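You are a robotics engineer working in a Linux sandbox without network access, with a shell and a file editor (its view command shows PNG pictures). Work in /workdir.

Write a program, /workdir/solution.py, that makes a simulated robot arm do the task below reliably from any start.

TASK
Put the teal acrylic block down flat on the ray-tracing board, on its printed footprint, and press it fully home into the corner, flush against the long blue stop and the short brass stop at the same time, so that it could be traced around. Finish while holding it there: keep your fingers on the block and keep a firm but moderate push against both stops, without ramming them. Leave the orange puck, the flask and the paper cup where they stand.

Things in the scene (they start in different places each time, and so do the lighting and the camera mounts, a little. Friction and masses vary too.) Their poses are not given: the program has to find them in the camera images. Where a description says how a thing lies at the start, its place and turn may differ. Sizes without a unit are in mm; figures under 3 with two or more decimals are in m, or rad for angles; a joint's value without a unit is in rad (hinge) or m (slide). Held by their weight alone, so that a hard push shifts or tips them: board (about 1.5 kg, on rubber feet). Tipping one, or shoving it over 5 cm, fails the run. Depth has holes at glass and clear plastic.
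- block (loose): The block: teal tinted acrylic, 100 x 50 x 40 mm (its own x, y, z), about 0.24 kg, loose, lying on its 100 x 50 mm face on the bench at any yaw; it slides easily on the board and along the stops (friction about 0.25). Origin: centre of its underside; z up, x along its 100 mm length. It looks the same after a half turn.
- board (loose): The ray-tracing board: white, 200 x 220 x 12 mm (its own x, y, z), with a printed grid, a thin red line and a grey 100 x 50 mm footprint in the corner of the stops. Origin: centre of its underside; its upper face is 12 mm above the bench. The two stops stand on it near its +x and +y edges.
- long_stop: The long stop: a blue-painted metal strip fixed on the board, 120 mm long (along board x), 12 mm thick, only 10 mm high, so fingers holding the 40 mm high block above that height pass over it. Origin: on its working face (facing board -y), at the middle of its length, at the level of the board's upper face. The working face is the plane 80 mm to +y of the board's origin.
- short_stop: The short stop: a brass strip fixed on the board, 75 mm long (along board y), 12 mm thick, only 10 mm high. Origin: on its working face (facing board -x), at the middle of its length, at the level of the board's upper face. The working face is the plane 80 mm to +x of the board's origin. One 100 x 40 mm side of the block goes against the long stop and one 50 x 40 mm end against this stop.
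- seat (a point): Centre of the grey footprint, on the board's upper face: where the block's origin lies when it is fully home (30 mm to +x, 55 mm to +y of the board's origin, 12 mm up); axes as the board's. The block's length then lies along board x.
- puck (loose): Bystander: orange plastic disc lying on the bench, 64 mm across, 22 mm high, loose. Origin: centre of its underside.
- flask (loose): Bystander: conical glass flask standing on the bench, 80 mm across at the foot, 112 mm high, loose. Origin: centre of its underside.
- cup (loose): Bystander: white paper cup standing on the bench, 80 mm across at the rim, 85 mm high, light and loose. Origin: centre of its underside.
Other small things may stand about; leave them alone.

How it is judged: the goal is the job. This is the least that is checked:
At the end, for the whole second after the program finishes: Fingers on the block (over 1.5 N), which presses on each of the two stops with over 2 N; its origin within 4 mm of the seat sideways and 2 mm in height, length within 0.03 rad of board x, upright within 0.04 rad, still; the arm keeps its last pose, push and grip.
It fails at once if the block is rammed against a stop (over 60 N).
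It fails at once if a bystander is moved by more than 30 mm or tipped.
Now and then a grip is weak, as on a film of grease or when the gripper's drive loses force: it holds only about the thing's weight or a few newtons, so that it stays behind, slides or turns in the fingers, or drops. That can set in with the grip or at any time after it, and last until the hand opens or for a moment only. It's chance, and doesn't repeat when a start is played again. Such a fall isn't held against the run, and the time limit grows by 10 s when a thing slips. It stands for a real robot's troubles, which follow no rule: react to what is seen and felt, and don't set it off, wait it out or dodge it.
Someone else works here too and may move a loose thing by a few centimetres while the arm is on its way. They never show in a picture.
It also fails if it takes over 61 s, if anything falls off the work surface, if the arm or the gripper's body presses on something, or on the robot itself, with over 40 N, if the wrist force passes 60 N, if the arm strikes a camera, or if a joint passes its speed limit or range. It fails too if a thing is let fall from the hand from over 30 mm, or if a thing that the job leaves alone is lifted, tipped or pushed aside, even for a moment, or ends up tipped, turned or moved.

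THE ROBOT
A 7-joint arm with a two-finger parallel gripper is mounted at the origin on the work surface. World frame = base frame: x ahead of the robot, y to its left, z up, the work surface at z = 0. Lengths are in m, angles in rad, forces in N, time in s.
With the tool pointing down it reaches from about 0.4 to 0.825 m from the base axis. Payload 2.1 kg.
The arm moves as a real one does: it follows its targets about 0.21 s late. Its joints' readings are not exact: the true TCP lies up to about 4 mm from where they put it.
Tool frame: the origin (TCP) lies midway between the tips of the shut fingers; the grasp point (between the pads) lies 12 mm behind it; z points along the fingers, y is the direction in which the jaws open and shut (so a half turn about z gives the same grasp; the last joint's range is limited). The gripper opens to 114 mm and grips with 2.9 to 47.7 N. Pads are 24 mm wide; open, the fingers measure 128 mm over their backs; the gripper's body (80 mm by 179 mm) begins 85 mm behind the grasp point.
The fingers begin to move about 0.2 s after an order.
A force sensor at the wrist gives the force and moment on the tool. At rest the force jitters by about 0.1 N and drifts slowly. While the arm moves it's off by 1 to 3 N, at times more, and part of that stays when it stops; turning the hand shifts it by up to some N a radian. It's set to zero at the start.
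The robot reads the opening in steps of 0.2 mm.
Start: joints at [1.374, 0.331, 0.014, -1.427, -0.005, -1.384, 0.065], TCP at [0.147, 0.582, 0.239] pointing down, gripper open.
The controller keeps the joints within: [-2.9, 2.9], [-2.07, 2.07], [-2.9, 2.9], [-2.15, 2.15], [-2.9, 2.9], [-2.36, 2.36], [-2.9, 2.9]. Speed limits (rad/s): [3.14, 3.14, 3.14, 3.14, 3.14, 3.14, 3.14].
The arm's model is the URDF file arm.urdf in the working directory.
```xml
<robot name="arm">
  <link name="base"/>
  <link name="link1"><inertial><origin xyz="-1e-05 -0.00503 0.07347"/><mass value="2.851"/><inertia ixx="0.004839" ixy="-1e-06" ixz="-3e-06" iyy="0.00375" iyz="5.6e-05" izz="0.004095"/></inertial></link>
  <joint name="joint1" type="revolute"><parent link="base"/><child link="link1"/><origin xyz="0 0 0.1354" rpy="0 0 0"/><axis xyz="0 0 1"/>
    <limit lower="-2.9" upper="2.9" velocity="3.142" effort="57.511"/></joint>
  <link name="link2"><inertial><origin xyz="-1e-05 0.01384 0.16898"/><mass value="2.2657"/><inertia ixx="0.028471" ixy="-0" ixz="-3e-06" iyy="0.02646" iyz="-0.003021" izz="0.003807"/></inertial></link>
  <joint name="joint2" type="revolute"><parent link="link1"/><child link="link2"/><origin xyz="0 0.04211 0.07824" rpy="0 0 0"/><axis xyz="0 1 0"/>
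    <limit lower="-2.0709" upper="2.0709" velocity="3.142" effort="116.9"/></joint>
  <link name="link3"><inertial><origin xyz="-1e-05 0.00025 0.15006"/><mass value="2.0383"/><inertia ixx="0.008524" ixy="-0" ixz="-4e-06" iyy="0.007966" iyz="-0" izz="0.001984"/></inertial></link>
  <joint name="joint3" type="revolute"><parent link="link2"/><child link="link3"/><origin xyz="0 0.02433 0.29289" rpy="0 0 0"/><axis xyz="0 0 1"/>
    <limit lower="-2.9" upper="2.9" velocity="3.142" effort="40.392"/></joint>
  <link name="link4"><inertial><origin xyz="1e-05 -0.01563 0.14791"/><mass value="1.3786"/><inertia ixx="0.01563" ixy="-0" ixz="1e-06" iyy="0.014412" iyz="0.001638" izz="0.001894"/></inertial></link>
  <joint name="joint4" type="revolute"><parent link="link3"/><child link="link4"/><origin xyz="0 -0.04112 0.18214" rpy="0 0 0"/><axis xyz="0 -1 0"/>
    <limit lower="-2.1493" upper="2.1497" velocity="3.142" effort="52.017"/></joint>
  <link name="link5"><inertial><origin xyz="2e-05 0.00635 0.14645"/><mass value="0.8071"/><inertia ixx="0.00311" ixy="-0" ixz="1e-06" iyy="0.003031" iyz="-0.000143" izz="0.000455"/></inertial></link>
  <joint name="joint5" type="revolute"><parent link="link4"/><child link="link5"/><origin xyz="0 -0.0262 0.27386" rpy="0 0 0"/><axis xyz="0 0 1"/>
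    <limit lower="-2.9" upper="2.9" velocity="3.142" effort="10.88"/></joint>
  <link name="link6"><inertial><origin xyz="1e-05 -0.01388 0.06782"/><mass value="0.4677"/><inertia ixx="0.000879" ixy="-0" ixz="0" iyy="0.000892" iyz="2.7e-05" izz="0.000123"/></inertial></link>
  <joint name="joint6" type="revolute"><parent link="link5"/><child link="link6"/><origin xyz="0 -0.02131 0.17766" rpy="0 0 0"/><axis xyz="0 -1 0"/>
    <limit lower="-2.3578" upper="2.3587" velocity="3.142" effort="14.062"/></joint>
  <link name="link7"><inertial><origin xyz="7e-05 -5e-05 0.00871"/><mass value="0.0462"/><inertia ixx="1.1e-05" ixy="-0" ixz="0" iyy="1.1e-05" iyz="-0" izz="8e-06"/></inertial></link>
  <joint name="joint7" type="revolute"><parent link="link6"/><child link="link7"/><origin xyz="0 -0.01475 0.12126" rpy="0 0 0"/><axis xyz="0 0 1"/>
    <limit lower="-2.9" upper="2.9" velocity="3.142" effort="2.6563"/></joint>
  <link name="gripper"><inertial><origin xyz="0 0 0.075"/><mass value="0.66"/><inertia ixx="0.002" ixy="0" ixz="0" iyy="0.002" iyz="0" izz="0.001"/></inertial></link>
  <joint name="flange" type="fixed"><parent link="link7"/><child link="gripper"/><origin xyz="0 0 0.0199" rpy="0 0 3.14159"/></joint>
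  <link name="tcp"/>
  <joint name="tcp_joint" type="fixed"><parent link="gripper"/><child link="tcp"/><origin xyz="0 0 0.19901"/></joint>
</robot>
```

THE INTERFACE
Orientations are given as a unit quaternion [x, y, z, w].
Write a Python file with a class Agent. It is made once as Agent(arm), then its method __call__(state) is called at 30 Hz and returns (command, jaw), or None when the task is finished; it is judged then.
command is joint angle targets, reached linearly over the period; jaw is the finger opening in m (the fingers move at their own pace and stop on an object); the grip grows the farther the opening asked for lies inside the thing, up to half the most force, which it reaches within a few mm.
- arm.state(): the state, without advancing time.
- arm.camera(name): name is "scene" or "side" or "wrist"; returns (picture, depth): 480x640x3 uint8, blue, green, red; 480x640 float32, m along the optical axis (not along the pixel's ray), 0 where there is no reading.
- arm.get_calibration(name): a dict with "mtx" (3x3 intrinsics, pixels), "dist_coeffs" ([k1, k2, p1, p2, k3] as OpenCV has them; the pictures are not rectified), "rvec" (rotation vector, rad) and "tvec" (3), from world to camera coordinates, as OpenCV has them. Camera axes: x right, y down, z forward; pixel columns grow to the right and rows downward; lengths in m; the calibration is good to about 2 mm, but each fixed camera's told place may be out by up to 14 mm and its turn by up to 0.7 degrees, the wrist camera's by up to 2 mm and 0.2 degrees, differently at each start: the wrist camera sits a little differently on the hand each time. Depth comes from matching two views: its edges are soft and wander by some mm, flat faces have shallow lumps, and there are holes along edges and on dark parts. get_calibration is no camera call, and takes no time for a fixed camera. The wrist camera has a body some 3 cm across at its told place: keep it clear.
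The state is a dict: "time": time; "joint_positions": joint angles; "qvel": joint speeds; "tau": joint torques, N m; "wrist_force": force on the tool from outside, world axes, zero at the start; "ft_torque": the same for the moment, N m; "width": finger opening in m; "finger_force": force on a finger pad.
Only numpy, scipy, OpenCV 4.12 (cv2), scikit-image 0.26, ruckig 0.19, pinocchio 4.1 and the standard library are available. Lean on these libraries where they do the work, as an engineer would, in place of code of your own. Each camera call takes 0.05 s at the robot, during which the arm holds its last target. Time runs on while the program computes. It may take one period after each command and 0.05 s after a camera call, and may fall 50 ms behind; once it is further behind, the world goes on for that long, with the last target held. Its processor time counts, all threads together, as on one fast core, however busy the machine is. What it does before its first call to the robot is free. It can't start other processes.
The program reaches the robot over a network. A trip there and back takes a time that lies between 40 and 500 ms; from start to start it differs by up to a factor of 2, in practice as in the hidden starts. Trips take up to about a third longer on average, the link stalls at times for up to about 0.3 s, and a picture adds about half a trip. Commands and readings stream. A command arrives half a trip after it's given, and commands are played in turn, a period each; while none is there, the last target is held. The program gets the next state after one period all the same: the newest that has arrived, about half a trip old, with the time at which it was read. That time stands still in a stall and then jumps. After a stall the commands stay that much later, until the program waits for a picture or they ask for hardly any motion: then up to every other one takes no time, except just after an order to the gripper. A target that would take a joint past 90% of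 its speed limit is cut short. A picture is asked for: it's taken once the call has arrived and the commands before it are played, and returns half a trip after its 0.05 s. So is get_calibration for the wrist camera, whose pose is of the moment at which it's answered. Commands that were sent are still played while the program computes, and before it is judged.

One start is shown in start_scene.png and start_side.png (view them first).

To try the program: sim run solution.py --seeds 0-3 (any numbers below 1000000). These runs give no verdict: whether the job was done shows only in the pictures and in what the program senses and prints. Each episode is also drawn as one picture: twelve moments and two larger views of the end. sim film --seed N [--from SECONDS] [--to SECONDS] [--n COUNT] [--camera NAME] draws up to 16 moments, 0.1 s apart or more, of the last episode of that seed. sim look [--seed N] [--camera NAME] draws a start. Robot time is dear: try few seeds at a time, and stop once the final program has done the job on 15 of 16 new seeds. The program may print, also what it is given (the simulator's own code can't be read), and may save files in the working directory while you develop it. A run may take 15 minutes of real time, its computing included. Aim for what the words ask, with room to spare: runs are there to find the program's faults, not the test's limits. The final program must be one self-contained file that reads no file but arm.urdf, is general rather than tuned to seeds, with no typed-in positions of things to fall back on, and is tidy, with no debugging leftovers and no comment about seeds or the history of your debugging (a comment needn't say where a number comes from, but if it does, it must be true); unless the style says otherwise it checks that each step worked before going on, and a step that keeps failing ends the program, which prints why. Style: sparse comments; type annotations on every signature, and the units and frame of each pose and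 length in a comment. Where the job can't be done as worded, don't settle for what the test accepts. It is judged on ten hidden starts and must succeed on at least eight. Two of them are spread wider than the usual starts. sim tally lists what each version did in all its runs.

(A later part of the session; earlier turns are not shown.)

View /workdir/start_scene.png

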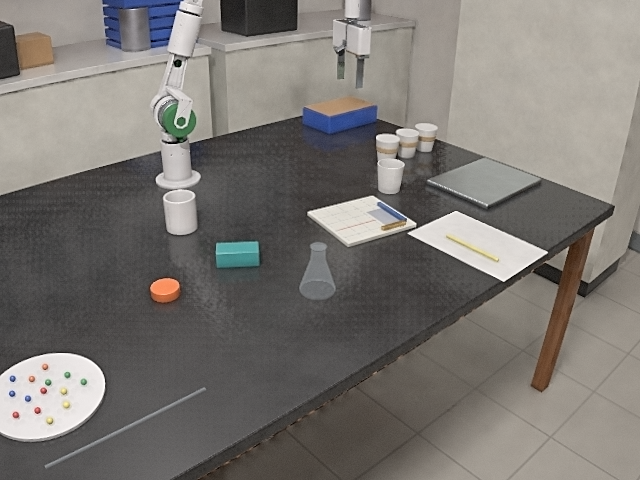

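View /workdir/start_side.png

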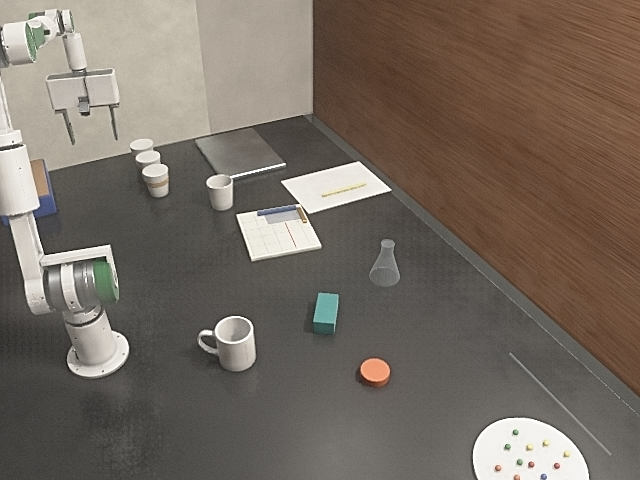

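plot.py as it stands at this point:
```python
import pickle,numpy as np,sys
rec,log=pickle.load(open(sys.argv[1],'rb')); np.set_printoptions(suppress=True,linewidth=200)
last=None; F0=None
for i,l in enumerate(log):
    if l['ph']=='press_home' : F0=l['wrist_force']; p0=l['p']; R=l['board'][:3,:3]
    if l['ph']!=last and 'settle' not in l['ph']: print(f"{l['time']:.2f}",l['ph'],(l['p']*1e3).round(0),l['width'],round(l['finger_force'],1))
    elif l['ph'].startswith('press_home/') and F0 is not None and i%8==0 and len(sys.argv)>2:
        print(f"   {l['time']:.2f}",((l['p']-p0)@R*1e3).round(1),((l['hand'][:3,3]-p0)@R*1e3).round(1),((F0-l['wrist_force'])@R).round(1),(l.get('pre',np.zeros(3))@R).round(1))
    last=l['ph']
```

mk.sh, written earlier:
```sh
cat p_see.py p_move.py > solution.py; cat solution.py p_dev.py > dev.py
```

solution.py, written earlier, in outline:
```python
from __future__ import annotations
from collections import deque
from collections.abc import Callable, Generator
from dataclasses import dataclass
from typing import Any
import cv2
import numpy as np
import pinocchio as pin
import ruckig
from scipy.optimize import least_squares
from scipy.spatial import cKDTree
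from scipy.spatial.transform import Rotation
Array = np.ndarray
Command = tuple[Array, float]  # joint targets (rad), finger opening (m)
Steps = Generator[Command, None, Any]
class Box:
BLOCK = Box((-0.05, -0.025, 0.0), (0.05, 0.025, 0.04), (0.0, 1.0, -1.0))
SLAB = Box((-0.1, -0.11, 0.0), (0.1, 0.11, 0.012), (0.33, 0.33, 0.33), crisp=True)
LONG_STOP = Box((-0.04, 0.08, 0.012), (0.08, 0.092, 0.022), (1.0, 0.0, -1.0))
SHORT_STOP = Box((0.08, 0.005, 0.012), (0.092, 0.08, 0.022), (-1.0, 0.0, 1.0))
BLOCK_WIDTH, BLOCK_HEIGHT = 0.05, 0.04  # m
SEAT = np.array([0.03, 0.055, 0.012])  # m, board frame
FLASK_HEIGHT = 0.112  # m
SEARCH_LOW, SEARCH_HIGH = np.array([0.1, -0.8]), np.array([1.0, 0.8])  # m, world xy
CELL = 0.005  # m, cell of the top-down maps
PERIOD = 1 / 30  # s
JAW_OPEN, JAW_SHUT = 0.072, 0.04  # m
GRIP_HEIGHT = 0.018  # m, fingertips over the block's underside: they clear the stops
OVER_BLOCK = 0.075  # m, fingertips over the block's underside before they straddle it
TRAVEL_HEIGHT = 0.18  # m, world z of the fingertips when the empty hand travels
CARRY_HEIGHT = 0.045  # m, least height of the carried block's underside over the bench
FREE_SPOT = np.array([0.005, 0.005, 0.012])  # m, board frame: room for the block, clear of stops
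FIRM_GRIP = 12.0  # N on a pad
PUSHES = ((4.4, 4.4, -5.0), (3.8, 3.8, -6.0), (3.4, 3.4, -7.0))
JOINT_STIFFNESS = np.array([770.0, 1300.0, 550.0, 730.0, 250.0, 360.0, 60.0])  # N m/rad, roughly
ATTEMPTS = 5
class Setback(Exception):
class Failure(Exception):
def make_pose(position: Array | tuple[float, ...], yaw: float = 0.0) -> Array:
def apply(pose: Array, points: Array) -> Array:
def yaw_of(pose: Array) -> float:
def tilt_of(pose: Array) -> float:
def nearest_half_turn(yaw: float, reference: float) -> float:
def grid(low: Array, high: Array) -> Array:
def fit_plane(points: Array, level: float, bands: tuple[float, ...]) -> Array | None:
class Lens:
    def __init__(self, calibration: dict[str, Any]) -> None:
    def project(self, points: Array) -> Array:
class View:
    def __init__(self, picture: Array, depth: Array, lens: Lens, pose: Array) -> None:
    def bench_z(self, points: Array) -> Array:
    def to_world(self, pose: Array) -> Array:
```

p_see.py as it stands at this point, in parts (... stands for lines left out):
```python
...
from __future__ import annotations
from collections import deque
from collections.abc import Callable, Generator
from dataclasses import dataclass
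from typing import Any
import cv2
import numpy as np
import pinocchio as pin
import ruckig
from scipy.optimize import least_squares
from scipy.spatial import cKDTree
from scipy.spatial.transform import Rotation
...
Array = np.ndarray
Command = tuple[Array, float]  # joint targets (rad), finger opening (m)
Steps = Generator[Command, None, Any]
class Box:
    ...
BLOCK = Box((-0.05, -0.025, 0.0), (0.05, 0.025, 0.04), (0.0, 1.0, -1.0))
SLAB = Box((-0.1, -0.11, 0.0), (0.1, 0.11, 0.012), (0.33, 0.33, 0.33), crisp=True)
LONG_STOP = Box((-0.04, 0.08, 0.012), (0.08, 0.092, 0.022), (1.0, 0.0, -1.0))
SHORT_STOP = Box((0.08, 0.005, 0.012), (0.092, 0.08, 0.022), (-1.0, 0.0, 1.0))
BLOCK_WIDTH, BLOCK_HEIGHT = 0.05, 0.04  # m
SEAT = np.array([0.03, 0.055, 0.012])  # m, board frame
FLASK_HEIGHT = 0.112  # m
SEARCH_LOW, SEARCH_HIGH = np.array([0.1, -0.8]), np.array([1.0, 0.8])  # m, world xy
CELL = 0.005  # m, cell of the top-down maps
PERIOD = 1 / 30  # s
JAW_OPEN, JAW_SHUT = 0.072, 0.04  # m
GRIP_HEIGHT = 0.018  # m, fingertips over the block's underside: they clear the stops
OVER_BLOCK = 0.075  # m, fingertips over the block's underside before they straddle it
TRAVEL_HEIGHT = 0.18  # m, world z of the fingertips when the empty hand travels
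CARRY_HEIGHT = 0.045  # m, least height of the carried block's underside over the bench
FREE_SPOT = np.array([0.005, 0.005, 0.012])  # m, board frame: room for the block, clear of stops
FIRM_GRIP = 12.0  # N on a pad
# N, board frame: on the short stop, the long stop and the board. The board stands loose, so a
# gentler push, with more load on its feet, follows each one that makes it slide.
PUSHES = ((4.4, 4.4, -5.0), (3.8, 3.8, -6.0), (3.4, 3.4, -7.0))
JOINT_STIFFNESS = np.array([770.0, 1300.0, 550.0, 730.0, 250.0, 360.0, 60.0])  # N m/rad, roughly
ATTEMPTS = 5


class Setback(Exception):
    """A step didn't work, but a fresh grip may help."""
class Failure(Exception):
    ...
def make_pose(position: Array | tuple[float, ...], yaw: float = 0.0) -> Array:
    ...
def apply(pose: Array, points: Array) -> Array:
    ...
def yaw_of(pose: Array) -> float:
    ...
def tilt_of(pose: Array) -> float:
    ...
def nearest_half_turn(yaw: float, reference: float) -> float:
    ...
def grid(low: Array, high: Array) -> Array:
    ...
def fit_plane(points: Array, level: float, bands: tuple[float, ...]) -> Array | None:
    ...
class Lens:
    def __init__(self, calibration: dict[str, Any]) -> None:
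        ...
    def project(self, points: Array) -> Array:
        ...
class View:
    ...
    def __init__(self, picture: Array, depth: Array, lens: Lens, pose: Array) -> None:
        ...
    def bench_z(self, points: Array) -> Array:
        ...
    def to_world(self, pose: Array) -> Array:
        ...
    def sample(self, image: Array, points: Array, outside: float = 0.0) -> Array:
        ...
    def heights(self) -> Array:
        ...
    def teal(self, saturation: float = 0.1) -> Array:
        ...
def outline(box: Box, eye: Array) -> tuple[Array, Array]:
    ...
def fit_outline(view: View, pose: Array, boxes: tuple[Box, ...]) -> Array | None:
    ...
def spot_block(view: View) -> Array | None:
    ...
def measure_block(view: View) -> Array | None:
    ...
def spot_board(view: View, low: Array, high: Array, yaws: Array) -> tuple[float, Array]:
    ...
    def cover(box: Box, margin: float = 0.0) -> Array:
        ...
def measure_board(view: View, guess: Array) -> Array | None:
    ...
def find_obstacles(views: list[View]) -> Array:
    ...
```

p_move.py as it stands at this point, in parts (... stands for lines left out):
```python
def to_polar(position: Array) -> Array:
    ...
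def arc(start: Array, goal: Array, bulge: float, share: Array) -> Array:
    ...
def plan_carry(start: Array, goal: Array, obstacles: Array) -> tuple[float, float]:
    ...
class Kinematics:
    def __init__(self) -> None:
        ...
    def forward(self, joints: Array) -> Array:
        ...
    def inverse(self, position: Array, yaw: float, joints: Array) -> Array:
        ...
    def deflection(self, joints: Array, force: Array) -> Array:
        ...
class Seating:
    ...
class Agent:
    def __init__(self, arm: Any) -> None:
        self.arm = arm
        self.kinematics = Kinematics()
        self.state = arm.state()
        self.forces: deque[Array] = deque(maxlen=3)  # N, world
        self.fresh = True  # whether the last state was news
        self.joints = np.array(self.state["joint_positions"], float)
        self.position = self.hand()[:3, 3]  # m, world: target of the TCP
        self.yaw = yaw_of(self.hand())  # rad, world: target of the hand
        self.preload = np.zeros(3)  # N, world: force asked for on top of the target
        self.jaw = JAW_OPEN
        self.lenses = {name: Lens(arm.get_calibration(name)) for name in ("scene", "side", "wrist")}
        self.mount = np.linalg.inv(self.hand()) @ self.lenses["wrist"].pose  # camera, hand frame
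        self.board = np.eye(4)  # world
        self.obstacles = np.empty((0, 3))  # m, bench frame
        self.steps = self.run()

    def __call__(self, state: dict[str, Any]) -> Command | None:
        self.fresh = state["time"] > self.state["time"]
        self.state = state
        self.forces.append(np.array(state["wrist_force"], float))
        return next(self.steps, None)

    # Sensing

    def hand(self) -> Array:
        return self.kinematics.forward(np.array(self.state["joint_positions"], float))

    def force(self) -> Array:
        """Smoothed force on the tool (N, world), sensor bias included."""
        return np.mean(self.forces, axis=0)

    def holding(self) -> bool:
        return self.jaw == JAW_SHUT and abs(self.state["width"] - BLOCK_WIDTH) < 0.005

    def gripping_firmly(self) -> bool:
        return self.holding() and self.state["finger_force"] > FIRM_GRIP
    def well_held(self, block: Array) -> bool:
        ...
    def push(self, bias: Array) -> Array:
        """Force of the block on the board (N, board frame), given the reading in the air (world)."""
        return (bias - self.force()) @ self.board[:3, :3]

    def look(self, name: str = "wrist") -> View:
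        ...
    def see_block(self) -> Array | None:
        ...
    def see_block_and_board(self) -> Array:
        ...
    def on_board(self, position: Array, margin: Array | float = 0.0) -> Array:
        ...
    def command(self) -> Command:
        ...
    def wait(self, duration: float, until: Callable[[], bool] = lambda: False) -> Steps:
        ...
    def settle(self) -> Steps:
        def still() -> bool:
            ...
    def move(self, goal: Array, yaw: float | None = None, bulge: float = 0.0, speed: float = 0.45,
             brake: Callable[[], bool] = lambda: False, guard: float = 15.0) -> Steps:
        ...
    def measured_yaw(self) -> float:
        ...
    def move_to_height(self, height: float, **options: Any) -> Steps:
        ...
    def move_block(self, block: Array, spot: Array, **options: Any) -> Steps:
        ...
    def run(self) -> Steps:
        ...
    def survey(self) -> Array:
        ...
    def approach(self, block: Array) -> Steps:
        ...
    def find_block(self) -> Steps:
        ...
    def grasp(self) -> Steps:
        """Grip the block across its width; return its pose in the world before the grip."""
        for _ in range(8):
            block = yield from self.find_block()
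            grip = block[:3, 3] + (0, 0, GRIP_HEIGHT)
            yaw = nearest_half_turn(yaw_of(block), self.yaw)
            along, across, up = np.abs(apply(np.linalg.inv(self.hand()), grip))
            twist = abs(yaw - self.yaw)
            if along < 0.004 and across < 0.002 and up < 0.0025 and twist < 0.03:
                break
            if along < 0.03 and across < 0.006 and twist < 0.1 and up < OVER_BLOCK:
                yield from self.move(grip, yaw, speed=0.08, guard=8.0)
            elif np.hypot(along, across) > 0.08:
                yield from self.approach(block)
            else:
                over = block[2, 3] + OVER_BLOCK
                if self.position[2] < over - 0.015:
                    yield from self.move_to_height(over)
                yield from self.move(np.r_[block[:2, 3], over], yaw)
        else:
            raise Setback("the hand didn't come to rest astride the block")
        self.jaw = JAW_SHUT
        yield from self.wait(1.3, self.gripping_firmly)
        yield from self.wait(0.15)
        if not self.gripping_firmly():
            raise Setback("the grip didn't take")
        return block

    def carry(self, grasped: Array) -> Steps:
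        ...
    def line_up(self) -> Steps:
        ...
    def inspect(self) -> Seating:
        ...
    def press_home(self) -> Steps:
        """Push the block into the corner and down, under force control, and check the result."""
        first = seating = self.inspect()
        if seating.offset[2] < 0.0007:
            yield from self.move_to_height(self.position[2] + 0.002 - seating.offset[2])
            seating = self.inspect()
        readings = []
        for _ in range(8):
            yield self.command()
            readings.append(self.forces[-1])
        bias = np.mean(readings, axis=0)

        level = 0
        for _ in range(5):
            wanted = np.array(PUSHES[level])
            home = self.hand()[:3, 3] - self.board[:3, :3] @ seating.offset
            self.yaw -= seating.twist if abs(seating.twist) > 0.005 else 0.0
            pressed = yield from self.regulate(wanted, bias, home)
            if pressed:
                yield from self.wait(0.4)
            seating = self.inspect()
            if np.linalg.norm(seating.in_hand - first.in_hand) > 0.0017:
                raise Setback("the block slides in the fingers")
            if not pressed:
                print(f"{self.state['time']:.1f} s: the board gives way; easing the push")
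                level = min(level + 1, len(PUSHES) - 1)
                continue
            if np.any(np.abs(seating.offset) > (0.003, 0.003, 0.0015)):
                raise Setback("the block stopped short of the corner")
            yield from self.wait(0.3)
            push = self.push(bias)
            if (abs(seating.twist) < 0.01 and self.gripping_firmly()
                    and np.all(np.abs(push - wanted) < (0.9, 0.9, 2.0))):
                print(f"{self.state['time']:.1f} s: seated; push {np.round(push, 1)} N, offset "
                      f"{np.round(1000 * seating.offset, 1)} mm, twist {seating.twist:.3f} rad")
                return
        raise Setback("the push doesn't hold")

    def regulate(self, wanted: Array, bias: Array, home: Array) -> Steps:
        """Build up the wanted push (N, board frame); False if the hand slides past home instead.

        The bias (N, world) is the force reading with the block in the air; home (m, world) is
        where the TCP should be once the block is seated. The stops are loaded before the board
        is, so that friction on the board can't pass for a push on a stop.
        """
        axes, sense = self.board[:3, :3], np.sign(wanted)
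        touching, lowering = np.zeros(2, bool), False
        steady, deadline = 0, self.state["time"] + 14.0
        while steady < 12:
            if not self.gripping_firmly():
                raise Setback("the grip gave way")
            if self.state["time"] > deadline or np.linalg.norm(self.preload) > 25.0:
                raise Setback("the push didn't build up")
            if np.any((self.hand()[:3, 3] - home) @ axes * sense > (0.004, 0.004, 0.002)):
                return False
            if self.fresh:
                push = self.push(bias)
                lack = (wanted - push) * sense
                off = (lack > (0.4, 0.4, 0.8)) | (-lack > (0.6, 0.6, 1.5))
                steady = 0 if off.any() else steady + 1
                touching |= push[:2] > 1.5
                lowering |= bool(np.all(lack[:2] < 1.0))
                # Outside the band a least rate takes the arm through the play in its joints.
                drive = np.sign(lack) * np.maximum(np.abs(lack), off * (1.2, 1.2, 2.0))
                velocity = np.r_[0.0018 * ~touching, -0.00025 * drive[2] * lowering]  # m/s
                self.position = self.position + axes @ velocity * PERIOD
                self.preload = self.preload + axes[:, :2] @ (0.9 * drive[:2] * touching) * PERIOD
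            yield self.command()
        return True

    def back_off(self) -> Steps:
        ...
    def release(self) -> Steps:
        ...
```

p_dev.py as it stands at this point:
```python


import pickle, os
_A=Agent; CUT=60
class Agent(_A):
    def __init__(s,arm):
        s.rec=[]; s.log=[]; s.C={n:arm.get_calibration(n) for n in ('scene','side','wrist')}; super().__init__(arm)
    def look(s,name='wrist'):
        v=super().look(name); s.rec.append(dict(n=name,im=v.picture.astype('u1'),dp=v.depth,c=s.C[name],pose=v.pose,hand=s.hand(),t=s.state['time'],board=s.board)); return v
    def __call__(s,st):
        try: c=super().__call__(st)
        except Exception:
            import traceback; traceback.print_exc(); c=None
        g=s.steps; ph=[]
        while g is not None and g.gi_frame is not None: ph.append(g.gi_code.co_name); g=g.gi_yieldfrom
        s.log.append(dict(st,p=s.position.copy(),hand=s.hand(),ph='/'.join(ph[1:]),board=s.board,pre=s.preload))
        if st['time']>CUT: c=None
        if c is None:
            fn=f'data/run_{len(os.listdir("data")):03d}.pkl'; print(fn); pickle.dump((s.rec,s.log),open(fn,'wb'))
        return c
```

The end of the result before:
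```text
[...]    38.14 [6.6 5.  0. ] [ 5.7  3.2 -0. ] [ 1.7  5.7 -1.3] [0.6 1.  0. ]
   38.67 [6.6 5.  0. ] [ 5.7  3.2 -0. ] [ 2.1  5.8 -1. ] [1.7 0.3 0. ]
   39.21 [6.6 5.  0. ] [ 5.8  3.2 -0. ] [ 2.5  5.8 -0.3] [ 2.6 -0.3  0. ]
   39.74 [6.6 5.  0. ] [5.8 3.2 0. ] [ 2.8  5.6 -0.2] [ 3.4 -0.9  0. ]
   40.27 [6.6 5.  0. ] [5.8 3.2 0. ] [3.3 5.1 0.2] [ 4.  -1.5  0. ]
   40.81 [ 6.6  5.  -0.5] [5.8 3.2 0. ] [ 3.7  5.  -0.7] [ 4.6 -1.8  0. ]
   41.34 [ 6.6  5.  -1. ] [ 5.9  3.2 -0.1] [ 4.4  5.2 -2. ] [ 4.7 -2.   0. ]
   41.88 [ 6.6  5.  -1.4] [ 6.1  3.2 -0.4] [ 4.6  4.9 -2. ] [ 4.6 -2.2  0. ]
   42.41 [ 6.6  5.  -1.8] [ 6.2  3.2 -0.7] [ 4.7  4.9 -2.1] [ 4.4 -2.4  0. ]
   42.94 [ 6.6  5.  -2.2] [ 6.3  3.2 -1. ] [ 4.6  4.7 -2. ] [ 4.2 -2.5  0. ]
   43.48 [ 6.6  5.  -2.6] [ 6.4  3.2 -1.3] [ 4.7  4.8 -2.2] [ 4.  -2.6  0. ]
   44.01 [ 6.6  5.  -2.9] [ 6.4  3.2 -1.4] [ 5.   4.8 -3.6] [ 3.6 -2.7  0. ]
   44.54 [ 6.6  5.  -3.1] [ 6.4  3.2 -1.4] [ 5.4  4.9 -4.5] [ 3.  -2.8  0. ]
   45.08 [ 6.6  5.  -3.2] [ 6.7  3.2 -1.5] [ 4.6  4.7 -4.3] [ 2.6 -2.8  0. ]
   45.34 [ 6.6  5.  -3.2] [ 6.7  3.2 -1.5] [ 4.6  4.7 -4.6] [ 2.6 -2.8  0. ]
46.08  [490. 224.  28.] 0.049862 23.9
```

```bash
cd /workdir; cat > t10.py <<'E'
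from solution import *
import pickle,sys
np.set_printoptions(suppress=True)
for fn in sys.argv[1:]:
    rec,log=pickle.load(open(fn,'rb')); i0=max(i for i,l in enumerate(log) if l['ph']=='press_home'); R=log[i0]['board'][:3,:3]
    m=lambda a,b,k:np.mean([l[k] for l in log[a:b]],0)
    r=rec[-1]; v=View(r['im'],r['dp'],Lens(r['c']),r['pose']); b=measure_block(v); B=measure_board(v,r['board'])
    n=len(log); print(fn,'vis twist',round(nearest_half_turn(yaw_of(b)-yaw_of(B),0),4),'hand twist',round(nearest_half_turn(yaw_of(r['hand'])-yaw_of(B),0),4),'F',((m(i0-7,i0,'wrist_force')-m(n-8,n,'wrist_force'))@R).round(1),'Mz',[round(float((m(j-8,j,'ft_torque')-m(i0-7,i0,'ft_torque'))[2]),2) for j in range(i0+60,n,25)],'Mend',((m(n-8,n,'ft_torque')-m(i0-7,i0,'ft_torque'))@R).round(2))
E
python3 t10.py data/run_00[5-9].pkl data/run_01*.pkl
```

```text
data/run_005.pkl vis twist 0.006 hand twist 0.0014 F [ 4.9  4.5 -5.3] Mz [-0.05, -0.04, -0.03, -0.0, 0.14, 0.15] Mend [-1.11  0.86  0.16]
data/run_006.pkl vis twist -0.0011 hand twist -0.0062 F [ 4.4  4.9 -4.7] Mz [-0.05, -0.07, -0.07, 0.08, 0.33, 0.33, 0.33, 0.33] Mend [-1.14  0.95  0.34]
data/run_007.pkl vis twist -0.0046 hand twist -0.0073 F [ 5.   4.4 -4.4] Mz [-0.0, 0.02, 0.01, 0.01, 0.29, 0.31] Mend [-0.89  0.77  0.31]
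data/run_008.pkl vis twist -0.0052 hand twist -0.0145 F [ 4.4  5.1 -5.1] Mz [-0.01, -0.0, -0.03, 0.14, 0.23, 0.25, 0.25, 0.24, 0.22, 0.22, 0.21, 0.2, 0.21, 0.2] Mend [-1.14  0.96  0.19]
data/run_009.pkl vis twist 0.007 hand twist -0.0008 F [ 5.1  4.3 -4.5] Mz [0.01, 0.01, 0.07, 0.08, 0.07, 0.02, 0.02, 0.02, 0.02, 0.03, 0.02] Mend [-1.09  0.93  0.02]
data/run_010.pkl vis twist 0.0039 hand twist 0.0011 F [ 5.2  4.6 -5.5] Mz [0.01, 0.02, 0.14, 0.15, 0.17, 0.18, 0.18, 0.19, 0.07, 0.08, 0.09, 0.09] Mend [-0.89  1.22  0.09]
data/run_011.pkl vis twist -0.0072 hand twist -0.0015 F [ 4.7  4.  -5.6] Mz [-0.01, -0.01, -0.06, -0.06, -0.07, -0.06, -0.04, -0.03, -0.03, -0.03, -0.02] Mend [-0.77  1.03 -0.01]
data/run_012.pkl vis twist 0.0047 hand twist 0.0002 F [ 4.2  4.5 -6.2] Mz [0.0, 0.01, 0.15, 0.3, 0.32, 0.32, 0.32, 0.19, 0.23, 0.27, 0.27, 0.26, 0.26, 0.26, 0.25, 0.24] Mend [-0.82  1.07  0.24]
data/run_013.pkl vis twist 0.0035 hand twist 0.0008 F [ 4.8  4.6 -5.2] Mz [0.0, 0.0, 0.06, 0.15, 0.16, 0.16, 0.18, 0.2, 0.22, 0.24, 0.23] Mend [-0.9   1.01  0.23]
data/run_014.pkl vis twist -0.0063 hand twist -0.0008 F [ 4.6  4.6 -5.2] Mz [-0.0, -0.0, -0.07, -0.14, -0.14, -0.15, -0.16, -0.16, -0.15, -0.15] Mend [-0.98  0.82 -0.14]
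data/run_015.pkl vis twist 0.0055 hand twist 0.0012 F [ 4.7  4.7 -5.1] Mz [-0.0, 0.01, 0.08, 0.27, 0.3, 0.3, 0.28, 0.29, 0.3, 0.29, 0.29, 0.29, 0.29, 0.29] Mend [-0.88  0.87  0.29]
data/run_016.pkl vis twist 0.0084 hand twist -0.0011 F [ 4.7  4.6 -4.6] Mz [0.01, 0.06, 0.15, 0.15, 0.12, 0.1, 0.09, 0.08, 0.1, 0.1, 0.09, 0.1] Mend [-1.03  0.98  0.1 ]
```

```bash
cd /workdir; python3 - <<'E'
s=open('p_see.py').read()
s=s.replace("PUSHES = ((4.4, 4.4, -5.0), (3.8, 3.8, -6.0), (3.4, 3.4, -7.0))","PUSHES = ((4.1, 4.1, -5.0), (3.7, 3.7, -6.0), (3.4, 3.4, -7.0))\nFLUSH_MOMENT = 0.12  # N m about z; a block that bears on one corner feels about twice this")
open('p_see.py','w').write(s)
s=open('p_move.py').read()
s=s.replace("self.forces: deque[Array] = deque(maxlen=3)  # N, world","self.wrenches: deque[Array] = deque(maxlen=8)  # force (N) and moment (N m), world")
s=s.replace('''self.forces.append(np.array(state["wrist_force"], float))''','''self.wrenches.append(np.r_[state["wrist_force"], state["ft_torque"]])''')
s=s.replace('''    def force(self) -> Array:
        """Smoothed force on the tool (N, world), sensor bias included."""
        return np.mean(self.forces, axis=0)
''','''    def wrench(self, periods: int = 3) -> Array:
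        """Mean force (N) and moment (N m) on the tool in world axes, sensor bias included."""
        return np.mean(list(self.wrenches)[-periods:], axis=0)

    def force(self) -> Array:
        return self.wrench()[:3]
''')
s=s.replace('''given the reading in the air (world)."""
        return (bias - self.force())''','''given the wrench in the air."""
        return (bias[:3] - self.force())''')
old=s[s.index("        readings = []"):s.index("        level = 0")]
s=s.replace(old,'''        for _ in range(8):
            yield self.command()
        bias = self.wrench(8)

''')
s=s.replace("            self.yaw -= seating.twist if abs(seating.twist) > 0.005 else 0.0\n","")
s=s.replace('''            if (abs(seating.twist) < 0.01 and self.gripping_firmly()
                    and np.all(np.abs(push - wanted) < (0.9, 0.9, 2.0))):''','''            lack = (wanted - push) * np.sign(wanted)
            if self.gripping_firmly() and np.all((lack < (0.7, 0.7, 1.5)) & (lack > -2.0)):''')
s=s.replace('''if np.any(np.abs(seating.offset) > (0.003, 0.003, 0.0015)):
                raise Setback("the block stopped short of the corner")''','''if np.any(np.abs(seating.offset) > (0.003, 0.003, 0.0015)) or abs(seating.twist) > 0.02:
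                raise Setback("the block isn't home in the corner")''')
s=s.replace("The bias (N, world) is the force reading with the block in the air; home (m, world) is\n        where the TCP should be once the block is seated. The stops are loaded before the board\n        is, so that","The bias is the wrench read with the block in the air; home (m, world) is where the TCP\n        should be once the block is seated. The stops are loaded before the board is, so that\n       ")
s=s.replace('''        touching, lowering = np.zeros(2, bool), False
        steady, deadline = 0, self.state["time"] + 14.0''','''        touching, lowering = np.zeros(2, bool), False
        steady, deadline = 0, self.state["time"] + 18.0
        square = nearest_half_turn(yaw_of(self.board), self.yaw)''')
old=s[s.index("                off = (lack >"):s.index("                # Outside the band")]
s=s.replace(old,'''                off = (lack > (0.35, 0.35, 0.9)) | (-lack > (1.1, 1.1, 1.6))
                touching |= push[:2] > 1.5
                lowering |= bool(np.all(lack[:2] < 0.8))
                # The hand yields to the moment, so that the block beds on its faces.
                moment = self.wrench(5)[5] - bias[5]
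                turning = abs(moment) > FLUSH_MOMENT and np.sign(moment) * (self.yaw - square) < 0.02
                if touching.any() and turning:
                    self.yaw += np.sign(moment) * 0.005 * PERIOD
                steady = 0 if off.any() or turning else steady + 1
''')
s=s.replace("-0.00025 * drive[2]","-0.0003 * drive[2]")
open('p_move.py','w').write(s)
E
sh mk.sh; sim run dev.py --seeds 8-11; python3 t10.py data/run_01[789].pkl data/run_020.pkl; for i in 17 18 19 20; do python3 plot.py data/run_0$i.pkl 1 | sed -n '/regulate/,$p' | awk 'NR%2' | tail -n +7; done
```

```text
seed 8: ran (28.37 s, 1.03 s of it while the program computed)
  peaks (forces smoothed over 0.04 s; joint_speed as a share of its limit): {'wrist_N': 7.25, 'joint_speed': 0.24}; upsets: ['block was moved 16 mm at 4.0 s']
  printed:
    27.0 s: seated; push [ 4.9  4.3 -4.9] N, offset [ 1.  -0.3 -0.1] mm, twist 0.004 rad
    data/run_017.pkl
seed 9: ran (33.79 s, 1.01 s of it while the program computed)
  peaks (forces smoothed over 0.04 s; joint_speed as a share of its limit): {'wrist_N': 7.33, 'joint_speed': 0.43}; upsets: ['block was moved 22 mm at 3.5 s']
  printed:
    9.1 s: the block slipped on the way up
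    32.5 s: seated; push [ 4.3  4.  -4.6] N, offset [ 1.7 -1.1 -0.2] mm, twist -0.000 rad
    data/run_020.pkl
seed 10: ran (28.7 s, 0.95 s of it while the program computed)
  peaks (forces smoothed over 0.04 s; joint_speed as a share of its limit): {'wrist_N': 7.48, 'joint_speed': 0.24}
  printed:
    27.3 s: seated; push [ 4.8  4.5 -5.2] N, offset [0.7 0.3 0.1] mm, twist 0.003 rad
    data/run_019.pkl
seed 11: ran (28.71 s, 0.97 s of it while the program computed)
  peaks (forces smoothed over 0.04 s; joint_speed as a share of its limit): {'wrist_N': 8.21, 'joint_speed': 0.44}
  printed:
    27.4 s: seated; push [ 4.8  4.6 -5.2] N, offset [ 1.2 -0.8 -0.2] mm, twist 0.002 rad
    data/run_018.pkl
seed 8 drawn, picture: /workdir/pics/film_36_8.png
seed 9 drawn, picture: /workdir/pics/film_36_9.png
seed 10 drawn, picture: /workdir/pics/film_36_10.png
seed 11 drawn, picture: /workdir/pics/film_36_11.png
4 run
data/run_017.pkl vis twist 0.0082 hand twist 0.0042 F [ 4.8  4.3 -4.9] Mz [-0.0, 0.0, 0.08, 0.31, 0.2, 0.15, 0.06, 0.06, 0.06, 0.06, 0.06, 0.07] Mend [-1.05  1.06  0.07]
data/run_018.pkl vis twist 0.0082 hand twist 0.0018 F [ 4.7  4.7 -5.2] Mz [-0.01, 0.0, 0.08, 0.07, 0.05, 0.03, 0.04, 0.07, 0.09, 0.09, 0.08, 0.08] Mend [-1.05  0.88  0.08]
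data/run_019.pkl vis twist 0.0067 hand twist 0.003 F [ 4.8  4.4 -5.1] Mz [-0.01, 0.01, 0.17, 0.17, 0.08, 0.07, 0.09, 0.08, 0.08, 0.08, 0.08] Mend [-0.86  0.85  0.08]
data/run_020.pkl vis twist 0.0081 hand twist -0.0003 F [ 4.3  4.  -4.6] Mz [-0.0, 0.02, 0.13, 0.08, 0.07, 0.06, 0.06, 0.05, 0.06, 0.07, 0.07, 0.08] Mend [-0.95  0.82  0.07]
   18.41 [5.5 5.5 0. ] [4.7 3.6 0. ] [-0.4  0.1  0.3] [0. 0. 0.]
   18.94 [6.3 6.  0. ] [ 5.2  4.  -0.2] [ 2.   1.7 -0.5] [0.1 0.5 0. ]
   19.48 [6.3 6.  0. ] [ 5.2  3.9 -0.3] [ 4.1  3.1 -0. ] [0.6 1.2 0. ]
   20.01 [6.3 6.  0. ] [ 5.2  3.9 -0.3] [4.4 3.1 0.2] [0.5 1.8 0. ]
   20.54 [ 6.3  6.  -0.1] [ 5.2  3.9 -0.3] [4.1 3.3 0.3] [0.3 2.3 0. ]
   21.07 [ 6.3  6.  -0.9] [ 5.3  4.  -0.4] [ 4.7  3.5 -1.2] [0.2 2.9 0. ]
   21.61 [ 6.3  6.  -1.4] [ 5.3  4.  -0.7] [ 5.   4.4 -1.7] [-0.2  3.   0. ]
   22.14 [ 6.3  6.  -1.9] [ 5.3  4.  -1.1] [ 5.2  4.5 -2. ] [-0.8  2.8  0. ]
   22.68 [ 6.3  6.  -2.3] [ 5.3  4.  -1.3] [ 5.   4.5 -2.5] [-1.3  2.6  0. ]
   23.21 [ 6.3  6.  -2.6] [ 5.3  4.  -1.4] [ 5.2  4.3 -3.8] [-1.9  2.4  0. ]
   23.74 [ 6.3  6.  -2.8] [ 5.3  4.  -1.4] [ 5.2  4.2 -4.6] [-2.5  2.3  0. ]
   24.27 [ 6.3  6.  -2.9] [ 5.3  4.  -1.4] [ 5.2  4.4 -4.9] [-3.2  2.2  0. ]
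   24.81 [ 6.3  6.  -2.8] [ 5.3  4.  -1.4] [ 5.3  4.2 -5.1] [-3.8  2.1  0. ]
   25.34 [ 6.3  6.  -2.8] [ 5.3  4.  -1.4] [ 5.1  4.3 -5.2] [-4.4  2.   0. ]
   25.88 [ 6.3  6.  -2.8] [ 5.3  4.  -1.4] [ 4.8  4.4 -5. ] [-4.9  1.9  0. ]
26.18 press_home/wait [571. 278.  28.] 0.049862 23.9
   26.89 [ 6.3  6.  -2.8] [ 5.3  4.  -1.4] [ 4.5  4.3 -4.8] [-5.2  1.8  0. ]
   18.50 [5.7 5.2 0. ] [ 5.4  3.3 -0.3] [0.9 2.8 0.1] [-0.   0.5  0. ]
   19.03 [5.9 5.2 0. ] [ 5.4  3.3 -0.3] [3.  4.7 0.2] [0.7 0.7 0. ]
   19.57 [5.9 5.2 0. ] [ 5.4  3.3 -0.3] [3.3 4.7 0.2] [1.3 0.4 0. ]
   20.10 [5.9 5.2 0. ] [ 5.4  3.3 -0.3] [3.3 4.8 0.1] [1.9 0.1 0. ]
   20.63 [ 5.9  5.2 -0.5] [ 5.4  3.3 -0.3] [ 3.5  4.9 -0. ] [ 2.4 -0.2  0. ]
   21.17 [ 5.9  5.2 -1.1] [ 5.4  3.3 -0.4] [ 4.5  5.2 -1.9] [ 2.7 -0.6  0. ]
   21.70 [ 5.9  5.2 -1.6] [ 5.4  3.3 -0.8] [ 4.9  5.3 -1.8] [ 2.5 -1.2  0. ]
   22.23 [ 5.9  5.2 -2.1] [ 5.4  3.3 -1.2] [ 4.7  5.2 -1.9] [ 2.2 -1.7  0. ]
   22.77 [ 5.9  5.2 -2.6] [ 5.4  3.3 -1.5] [ 4.6  5.3 -2.4] [ 2.  -2.2  0. ]
   23.30 [ 5.9  5.2 -3. ] [ 5.4  3.3 -1.5] [ 5.1  5.2 -3.4] [ 1.7 -2.7  0. ]
   23.83 [ 5.9  5.2 -3.2] [ 5.4  3.3 -1.6] [ 5.4  5.  -4.1] [ 1.2 -3.2  0. ]
   24.37 [ 5.9  5.2 -3.3] [ 5.4  3.3 -1.6] [ 5.6  4.8 -4.9] [ 0.6 -3.6  0. ]
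   24.90 [ 5.9  5.2 -3.3] [ 5.4  3.3 -1.6] [ 5.6  5.  -5. ] [-0. -4.  0.]
   25.43 [ 5.9  5.2 -3.3] [ 5.4  3.3 -1.6] [ 5.5  5.1 -5.3] [-0.7 -4.5  0. ]
   25.97 [ 5.9  5.2 -3.2] [ 5.4  3.3 -1.6] [ 5.3  4.9 -5.4] [-1.3 -4.9  0. ]
26.50 press_home/wait [646. 155.  25.] 0.049862 23.8
   27.25 [ 5.9  5.2 -3.2] [ 5.4  3.3 -1.6] [ 4.8  4.6 -5.2] [-1.8 -5.3  0. ]
   19.75 [5.5 5.5 0. ] [ 4.7  4.1 -0.2] [0.6 1.7 0.2] [0.  0.1 0. ]
   20.28 [6.1 5.5 0. ] [ 5.1  4.2 -0.3] [ 2.5  4.  -0.7] [0.4 0.7 0. ]
   20.82 [ 6.1  5.5 -0.3] [ 5.1  4.3 -0.3] [ 3.5  4.9 -0.8] [1.1 0.4 0. ]
   21.35 [ 6.1  5.5 -0.9] [ 5.1  4.2 -0.5] [ 4.   5.1 -1.7] [ 1.5 -0.1  0. ]
   21.88 [ 6.1  5.5 -1.4] [ 5.1  4.2 -0.9] [ 4.3  5.1 -1.9] [ 1.5 -0.6  0. ]
   22.42 [ 6.1  5.5 -1.9] [ 5.1  4.2 -1.3] [ 4.4  4.9 -2. ] [ 1.4 -1.1  0. ]
   22.95 [ 6.1  5.5 -2.2] [ 5.1  4.2 -1.4] [ 4.9  5.  -3.3] [ 1.1 -1.6  0. ]
   23.48 [ 6.1  5.5 -2.6] [ 5.1  4.2 -1.5] [ 5.1  4.9 -4.1] [ 0.6 -2.   0. ]
   24.02 [ 6.1  5.5 -2.7] [ 5.1  4.2 -1.5] [ 5.3  4.9 -4.7] [ 0.1 -2.4  0. ]
   24.55 [ 6.1  5.5 -2.7] [ 5.1  4.2 -1.5] [ 5.4  5.  -4.9] [-0.6 -2.8  0. ]
   25.08 [ 6.1  5.5 -2.7] [ 5.1  4.2 -1.5] [ 5.5  5.  -5.3] [-1.3 -3.2  0. ]
   25.62 [ 6.1  5.5 -2.6] [ 5.1  4.2 -1.5] [ 5.3  4.8 -5.4] [-2.  -3.7  0. ]
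   26.15 [ 6.1  5.5 -2.6] [ 5.1  4.2 -1.5] [ 5.   4.6 -5.2] [-2.5 -4.   0. ]
26.48 press_home/wait [582. 276.  26.] 0.049862 23.8
   27.18 [ 6.1  5.5 -2.6] [ 5.1  4.2 -1.5] [ 4.8  4.4 -5.1] [-2.8 -4.1  0. ]
   23.80 [5.4 5.2 0. ] [ 4.8  3.2 -0.1] [0.6 1.6 0.5] [0.  0.2 0. ]
   24.33 [6.4 5.2 0. ] [5.7 3.1 0. ] [1.4 2.4 0.1] [0.  1.2 0. ]
   24.87 [6.7 5.2 0. ] [5.8 3.3 0. ] [ 2.7  5.5 -1.6] [0.6 1.  0. ]
   25.40 [6.7 5.2 0. ] [5.8 3.3 0. ] [ 3.1  5.7 -1.5] [1.2 0.3 0. ]
   25.93 [6.7 5.2 0. ] [5.8 3.3 0. ] [ 3.2  5.6 -1.2] [ 1.8 -0.4  0. ]
   26.47 [ 6.7  5.2 -0.4] [5.8 3.3 0. ] [ 3.6  5.1 -1.8] [ 2.4 -1.   0. ]
   27.00 [ 6.7  5.2 -0.9] [ 5.8  3.3 -0.2] [ 4.3  4.9 -2.5] [ 2.6 -1.4  0. ]
   27.53 [ 6.7  5.2 -1.3] [ 5.8  3.3 -0.5] [ 4.5  4.8 -2.6] [ 2.5 -1.7  0. ]
   28.07 [ 6.7  5.2 -1.7] [ 5.8  3.3 -0.8] [ 4.8  4.7 -2.4] [ 2.3 -1.9  0. ]
   28.60 [ 6.7  5.2 -2.1] [ 5.8  3.3 -1.1] [ 4.7  4.6 -2.6] [ 2.  -2.2  0. ]
   29.13 [ 6.7  5.2 -2.5] [ 5.8  3.3 -1.5] [ 4.7  4.7 -2.5] [ 1.7 -2.4  0. ]
   29.67 [ 6.7  5.2 -2.8] [ 5.8  3.3 -1.5] [ 5.3  4.7 -3.9] [ 1.2 -2.6  0. ]
   30.20 [ 6.7  5.2 -3. ] [ 5.9  3.3 -1.5] [ 5.3  4.5 -4.8] [ 0.6 -2.8  0. ]
   30.73 [ 6.7  5.2 -3. ] [ 5.9  3.3 -1.5] [ 5.3  4.5 -4.9] [ 0.1 -3.   0. ]
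   31.27 [ 6.7  5.2 -3.1] [ 6.1  3.3 -1.6] [ 4.5  4.2 -4.4] [-0.5 -3.1  0. ]
31.63 press_home/wait [489. 224.  27.] 0.049862 23.9
   32.28 [ 6.7  5.2 -3.1] [ 6.2  3.3 -1.7] [ 4.3  4.1 -4.6] [-0.6 -3.1  0. ]
```

```bash
cd /workdir; python3 - <<'E'
s=open('p_move.py').read()
s=s.replace('''                drive = np.sign(lack) * np.maximum(np.abs(lack), off * (1.2, 1.2, 2.0))
''','''                drive = np.where(off, np.sign(lack) * np.maximum(np.abs(lack), (1.2, 1.2, 2.0)),
                                 np.maximum(lack, 0.0))
''')
s=s.replace("(-lack > (1.1, 1.1, 1.6))","(-lack > (1.4, 1.4, 2.0))").replace("(lack > -2.0)","(lack > -2.5)")
open('p_move.py','w').write(s)
s=open('p_dev.py').read()
s=s.replace("        g=s.steps;","        if c is None:\n            s.extra=getattr(s,'extra',0)+1\n            if s.extra<90: c=s.command()\n        g=s.steps;").replace("ph='/'.join(ph[1:])","ph='/'.join(ph[1:]) or 'press_home/AFTER'")
open('p_dev.py','w').write(s)
E
sh mk.sh; sim run dev.py --seeds 12-15;  for i in 21 22 23 24; do python3 plot.py data/run_0$i.pkl 1 | tail -n 30 | awk 'NR%2||/press/'; echo; done
```

```text
seed 12: ran (35.37 s, 0.95 s of it while the program computed)
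  peaks (forces smoothed over 0.04 s; joint_speed as a share of its limit): {'wrist_N': 8.74, 'joint_speed': 0.23}
  printed:
    31.1 s: seated; push [ 5.4  5.2 -5.6] N, offset [ 1.6 -1.8 -0.3] mm, twist 0.002 rad
    data/run_023.pkl
seed 13: ran (34.53 s, 0.97 s of it while the program computed)
  peaks (forces smoothed over 0.04 s; joint_speed as a share of its limit): {'wrist_N': 8.12, 'joint_speed': 0.24}; upsets: ['block was moved 32 mm at 3.5 s']
  printed:
    30.2 s: seated; push [ 5.2  5.3 -5.7] N, offset [ 2.1 -1.6 -0.3] mm, twist 0.003 rad
    data/run_022.pkl
seed 14: ran (34.67 s, 0.97 s of it while the program computed)
  peaks (forces smoothed over 0.04 s; joint_speed as a share of its limit): {'wrist_N': 8.47, 'joint_speed': 0.24}
  printed:
    30.4 s: seated; push [ 5.   5.1 -6.9] N, offset [ 1.9 -2.2 -0.3] mm, twist 0.001 rad
    data/run_021.pkl
seed 15: ran (35.18 s, 0.99 s of it while the program computed)
  peaks (forces smoothed over 0.04 s; joint_speed as a share of its limit): {'wrist_N': 7.97, 'joint_speed': 0.3}
  printed:
    9.4 s: the block stayed behind
    30.9 s: seated; push [ 5.3  5.3 -5. ] N, offset [ 1.  -0.8  0.2] mm, twist -0.001 rad
    data/run_024.pkl
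seed 12 drawn, picture: /workdir/pics/film_40_12.png
seed 13 drawn, picture: /workdir/pics/film_40_13.png
seed 14 drawn, picture: /workdir/pics/film_40_14.png
seed 15 drawn, picture: /workdir/pics/film_40_15.png
4 run
   25.73 [ 5.3  3.6 -3.6] [ 6.4  2.1 -1.4] [ 5.7  5.1 -2.7] [ 4.  -0.6  0. ]
   26.27 [ 5.3  3.6 -3.9] [ 6.4  2.1 -1.7] [ 5.4  5.1 -2.9] [ 3.3 -0.6  0. ]
   26.80 [ 5.3  3.6 -4.3] [ 6.4  2.1 -1.8] [ 5.6  5.2 -4.1] [ 2.6 -0.6  0. ]
   27.33 [ 5.3  3.6 -4.3] [ 6.4  2.1 -1.8] [ 5.9  5.1 -5. ] [ 1.7 -0.6  0. ]
   27.87 [ 5.3  3.6 -4.3] [ 6.3  2.1 -1.8] [ 6.   5.1 -5.2] [ 0.8 -0.6  0. ]
   28.40 [ 5.3  3.6 -4.3] [ 6.3  2.1 -1.8] [ 5.9  5.1 -6.5] [-0.1 -0.6  0. ]
   28.93 [ 5.3  3.6 -4.3] [ 6.3  2.1 -1.8] [ 5.1  5.1 -6.9] [-0.6 -0.6  0. ]
   29.47 [ 5.3  3.6 -4.2] [ 6.3  2.1 -1.8] [ 5.   5.2 -6.8] [-0.6 -0.6  0. ]
29.53 press_home/wait [496. 146.  27.] 0.049862 23.8
   29.73 [ 5.3  3.6 -4.2] [ 6.3  2.1 -1.8] [ 4.9  5.1 -6.6] [-0.6 -0.6  0. ]
30.36 press_home/AFTER [496. 146.  27.] 0.049862 23.8
   30.73 [ 5.3  3.6 -4.2] [ 6.3  2.1 -1.8] [ 5.   5.2 -6.7] [-0.6 -0.6  0. ]
   31.26 [ 5.3  3.6 -4.2] [ 6.3  2.1 -1.8] [ 5.1  5.1 -6.9] [-0.6 -0.6  0. ]
   31.79 [ 5.3  3.6 -4.2] [ 6.3  2.1 -1.8] [ 4.9  5.1 -6.8] [-0.6 -0.6  0. ]
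   32.33 [ 5.3  3.6 -4.2] [ 6.3  2.1 -1.8] [ 4.8  5.  -6.7] [-0.6 -0.6  0. ]
   32.86 [ 5.3  3.6 -4.2] [ 6.3  2.1 -1.8] [ 4.9  5.1 -6.8] [-0.6 -0.6  0. ]

   25.73 [ 6.7  4.4 -3.1] [ 6.1  2.7 -1.8] [ 5.1  5.5 -4.3] [ 3.6 -3.8  0. ]
   26.26 [ 6.7  4.4 -3.2] [ 6.   2.6 -1.8] [ 5.5  5.3 -4.8] [ 3.5 -4.1  0. ]
   26.79 [ 6.7  4.4 -3.2] [ 6.   2.6 -1.8] [ 5.4  5.3 -5.1] [ 3.  -4.1  0. ]
   27.32 [ 6.7  4.4 -3.2] [ 6.   2.6 -1.8] [ 5.5  5.3 -5.1] [ 2.3 -4.1  0. ]
   27.86 [ 6.7  4.4 -3.2] [ 6.   2.6 -1.8] [ 5.5  5.3 -5.4] [ 1.6 -4.1  0. ]
   28.39 [ 6.7  4.4 -3.2] [ 6.   2.7 -1.8] [ 5.4  5.6 -5.6] [ 1.2 -4.2  0. ]
   28.93 [ 6.7  4.4 -3.2] [ 6.   2.6 -1.9] [ 5.3  5.5 -5.8] [ 0.7 -4.9  0. ]
29.39 press_home/wait [520. 203.  28.] 0.049862 23.8
   29.73 [ 6.7  4.4 -3.2] [ 6.   2.6 -1.9] [ 5.1  5.4 -5.8] [ 0.7 -4.9  0. ]
30.23 press_home/AFTER [520. 203.  28.] 0.049862 23.8
   30.73 [ 6.7  4.4 -3.2] [ 6.   2.6 -1.9] [ 5.2  5.3 -5.7] [ 0.7 -4.9  0. ]
   31.26 [ 6.7  4.4 -3.2] [ 6.   2.6 -1.9] [ 5.1  5.3 -5.7] [ 0.7 -4.9  0. ]
   31.79 [ 6.7  4.4 -3.2] [ 6.   2.6 -1.9] [ 5.1  5.5 -5.6] [ 0.7 -4.9  0. ]
   32.33 [ 6.7  4.4 -3.2] [ 6.   2.6 -1.9] [ 5.   5.5 -5.7] [ 0.7 -4.9  0. ]
   32.86 [ 6.7  4.4 -3.2] [ 6.   2.6 -1.9] [ 4.9  5.5 -5.7] [ 0.7 -4.9  0. ]

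   26.23 [ 5.4  3.9 -2.9] [ 5.7  2.4 -1.4] [ 5.3  5.3 -3.2] [ 5.8 -2.7  0. ]
   26.77 [ 5.4  3.9 -3.3] [ 5.7  2.4 -1.7] [ 5.2  5.5 -3.3] [ 5.8 -3.4  0. ]
   27.30 [ 5.4  3.9 -3.6] [ 5.7  2.4 -1.8] [ 5.3  5.4 -3.6] [ 5.7 -3.9  0. ]
   27.83 [ 5.4  3.9 -3.8] [ 5.7  2.4 -1.8] [ 5.8  5.4 -4.7] [ 5.2 -4.3  0. ]
   28.37 [ 5.4  3.9 -3.8] [ 5.7  2.4 -1.8] [ 5.8  5.4 -5.3] [ 4.4 -5.   0. ]
   28.90 [ 5.4  3.9 -3.8] [ 5.7  2.4 -1.8] [ 5.8  5.4 -5.7] [ 3.6 -5.7  0. ]
   29.43 [ 5.4  3.9 -3.8] [ 5.7  2.4 -1.8] [ 5.7  5.2 -5.9] [ 2.7 -6.1  0. ]
   29.97 [ 5.4  3.9 -3.8] [ 5.7  2.4 -1.8] [ 5.2  5.1 -5.9] [ 2.2 -6.1  0. ]
30.23 press_home/wait [498. 341.  28.] 0.049862 23.8
   30.50 [ 5.4  3.9 -3.8] [ 5.7  2.4 -1.9] [ 5.3  5.1 -5.9] [ 2.2 -6.1  0. ]
31.05 press_home/AFTER [498. 341.  28.] 0.049862 23.8
   31.52 [ 5.4  3.9 -3.8] [ 5.7  2.4 -1.8] [ 5.2  5.  -5.8] [ 2.2 -6.1  0. ]
   32.05 [ 5.4  3.9 -3.8] [ 5.7  2.4 -1.8] [ 5.3  5.3 -5.9] [ 2.2 -6.1  0. ]
   32.58 [ 5.4  3.9 -3.8] [ 5.7  2.4 -1.8] [ 5.3  5.1 -5.6] [ 2.2 -6.1  0. ]
   33.12 [ 5.4  3.9 -3.8] [ 5.7  2.4 -1.8] [ 5.2  5.1 -5.7] [ 2.2 -6.1  0. ]
   33.65 [ 5.4  3.9 -3.8] [ 5.7  2.4 -1.9] [ 5.2  5.3 -5.6] [ 2.2 -6.1  0. ]

   26.25 [ 5.5  5.4 -2.1] [ 5.3  3.4 -1.1] [ 4.5  5.7 -3.2] [ 2.7 -0.9  0. ]
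   26.78 [ 5.5  5.4 -2.4] [ 5.3  3.5 -1.2] [ 4.7  5.7 -3.9] [ 2.7 -1.7  0. ]
   27.32 [ 5.5  5.4 -2.5] [ 5.3  3.5 -1.3] [ 4.8  5.7 -4.5] [ 2.7 -2.4  0. ]
   27.85 [ 5.5  5.4 -2.6] [ 5.3  3.5 -1.3] [ 5.   5.4 -4.6] [ 2.7 -3.1  0. ]
   28.38 [ 5.5  5.4 -2.6] [ 5.3  3.5 -1.3] [ 5.   5.5 -4.9] [ 2.7 -3.2  0. ]
   28.92 [ 5.5  5.4 -2.6] [ 5.3  3.4 -1.3] [ 5.2  5.6 -4.8] [ 2.7 -3.4  0. ]
   29.45 [ 5.5  5.4 -2.6] [ 5.3  3.5 -1.3] [ 5.2  5.6 -5. ] [ 2.7 -3.5  0. ]
   29.98 [ 5.5  5.4 -2.6] [ 5.3  3.4 -1.3] [ 5.4  5.2 -4.9] [ 2.7 -3.7  0. ]
30.02 press_home/wait [545. 332.  28.] 0.049862 23.8
   30.25 [ 5.5  5.4 -2.6] [ 5.3  3.5 -1.3] [ 5.4  5.5 -4.9] [ 2.7 -3.7  0. ]
30.86 press_home/AFTER [545. 332.  28.] 0.049862 23.8
   31.29 [ 5.5  5.4 -2.6] [ 5.3  3.4 -1.3] [ 5.3  5.4 -4.8] [ 2.7 -3.7  0. ]
   31.82 [ 5.5  5.4 -2.6] [ 5.3  3.4 -1.3] [ 5.4  5.2 -4.9] [ 2.7 -3.7  0. ]
   32.36 [ 5.5  5.4 -2.6] [ 5.3  3.4 -1.3] [ 5.5  5.4 -5. ] [ 2.7 -3.7  0. ]
   32.89 [ 5.5  5.4 -2.6] [ 5.3  3.4 -1.3] [ 5.5  5.3 -4.9] [ 2.7 -3.7  0. ]
   33.42 [ 5.5  5.4 -2.6] [ 5.3  3.4 -1.3] [ 5.4  5.2 -5.1] [ 2.7 -3.7  0. ]
```

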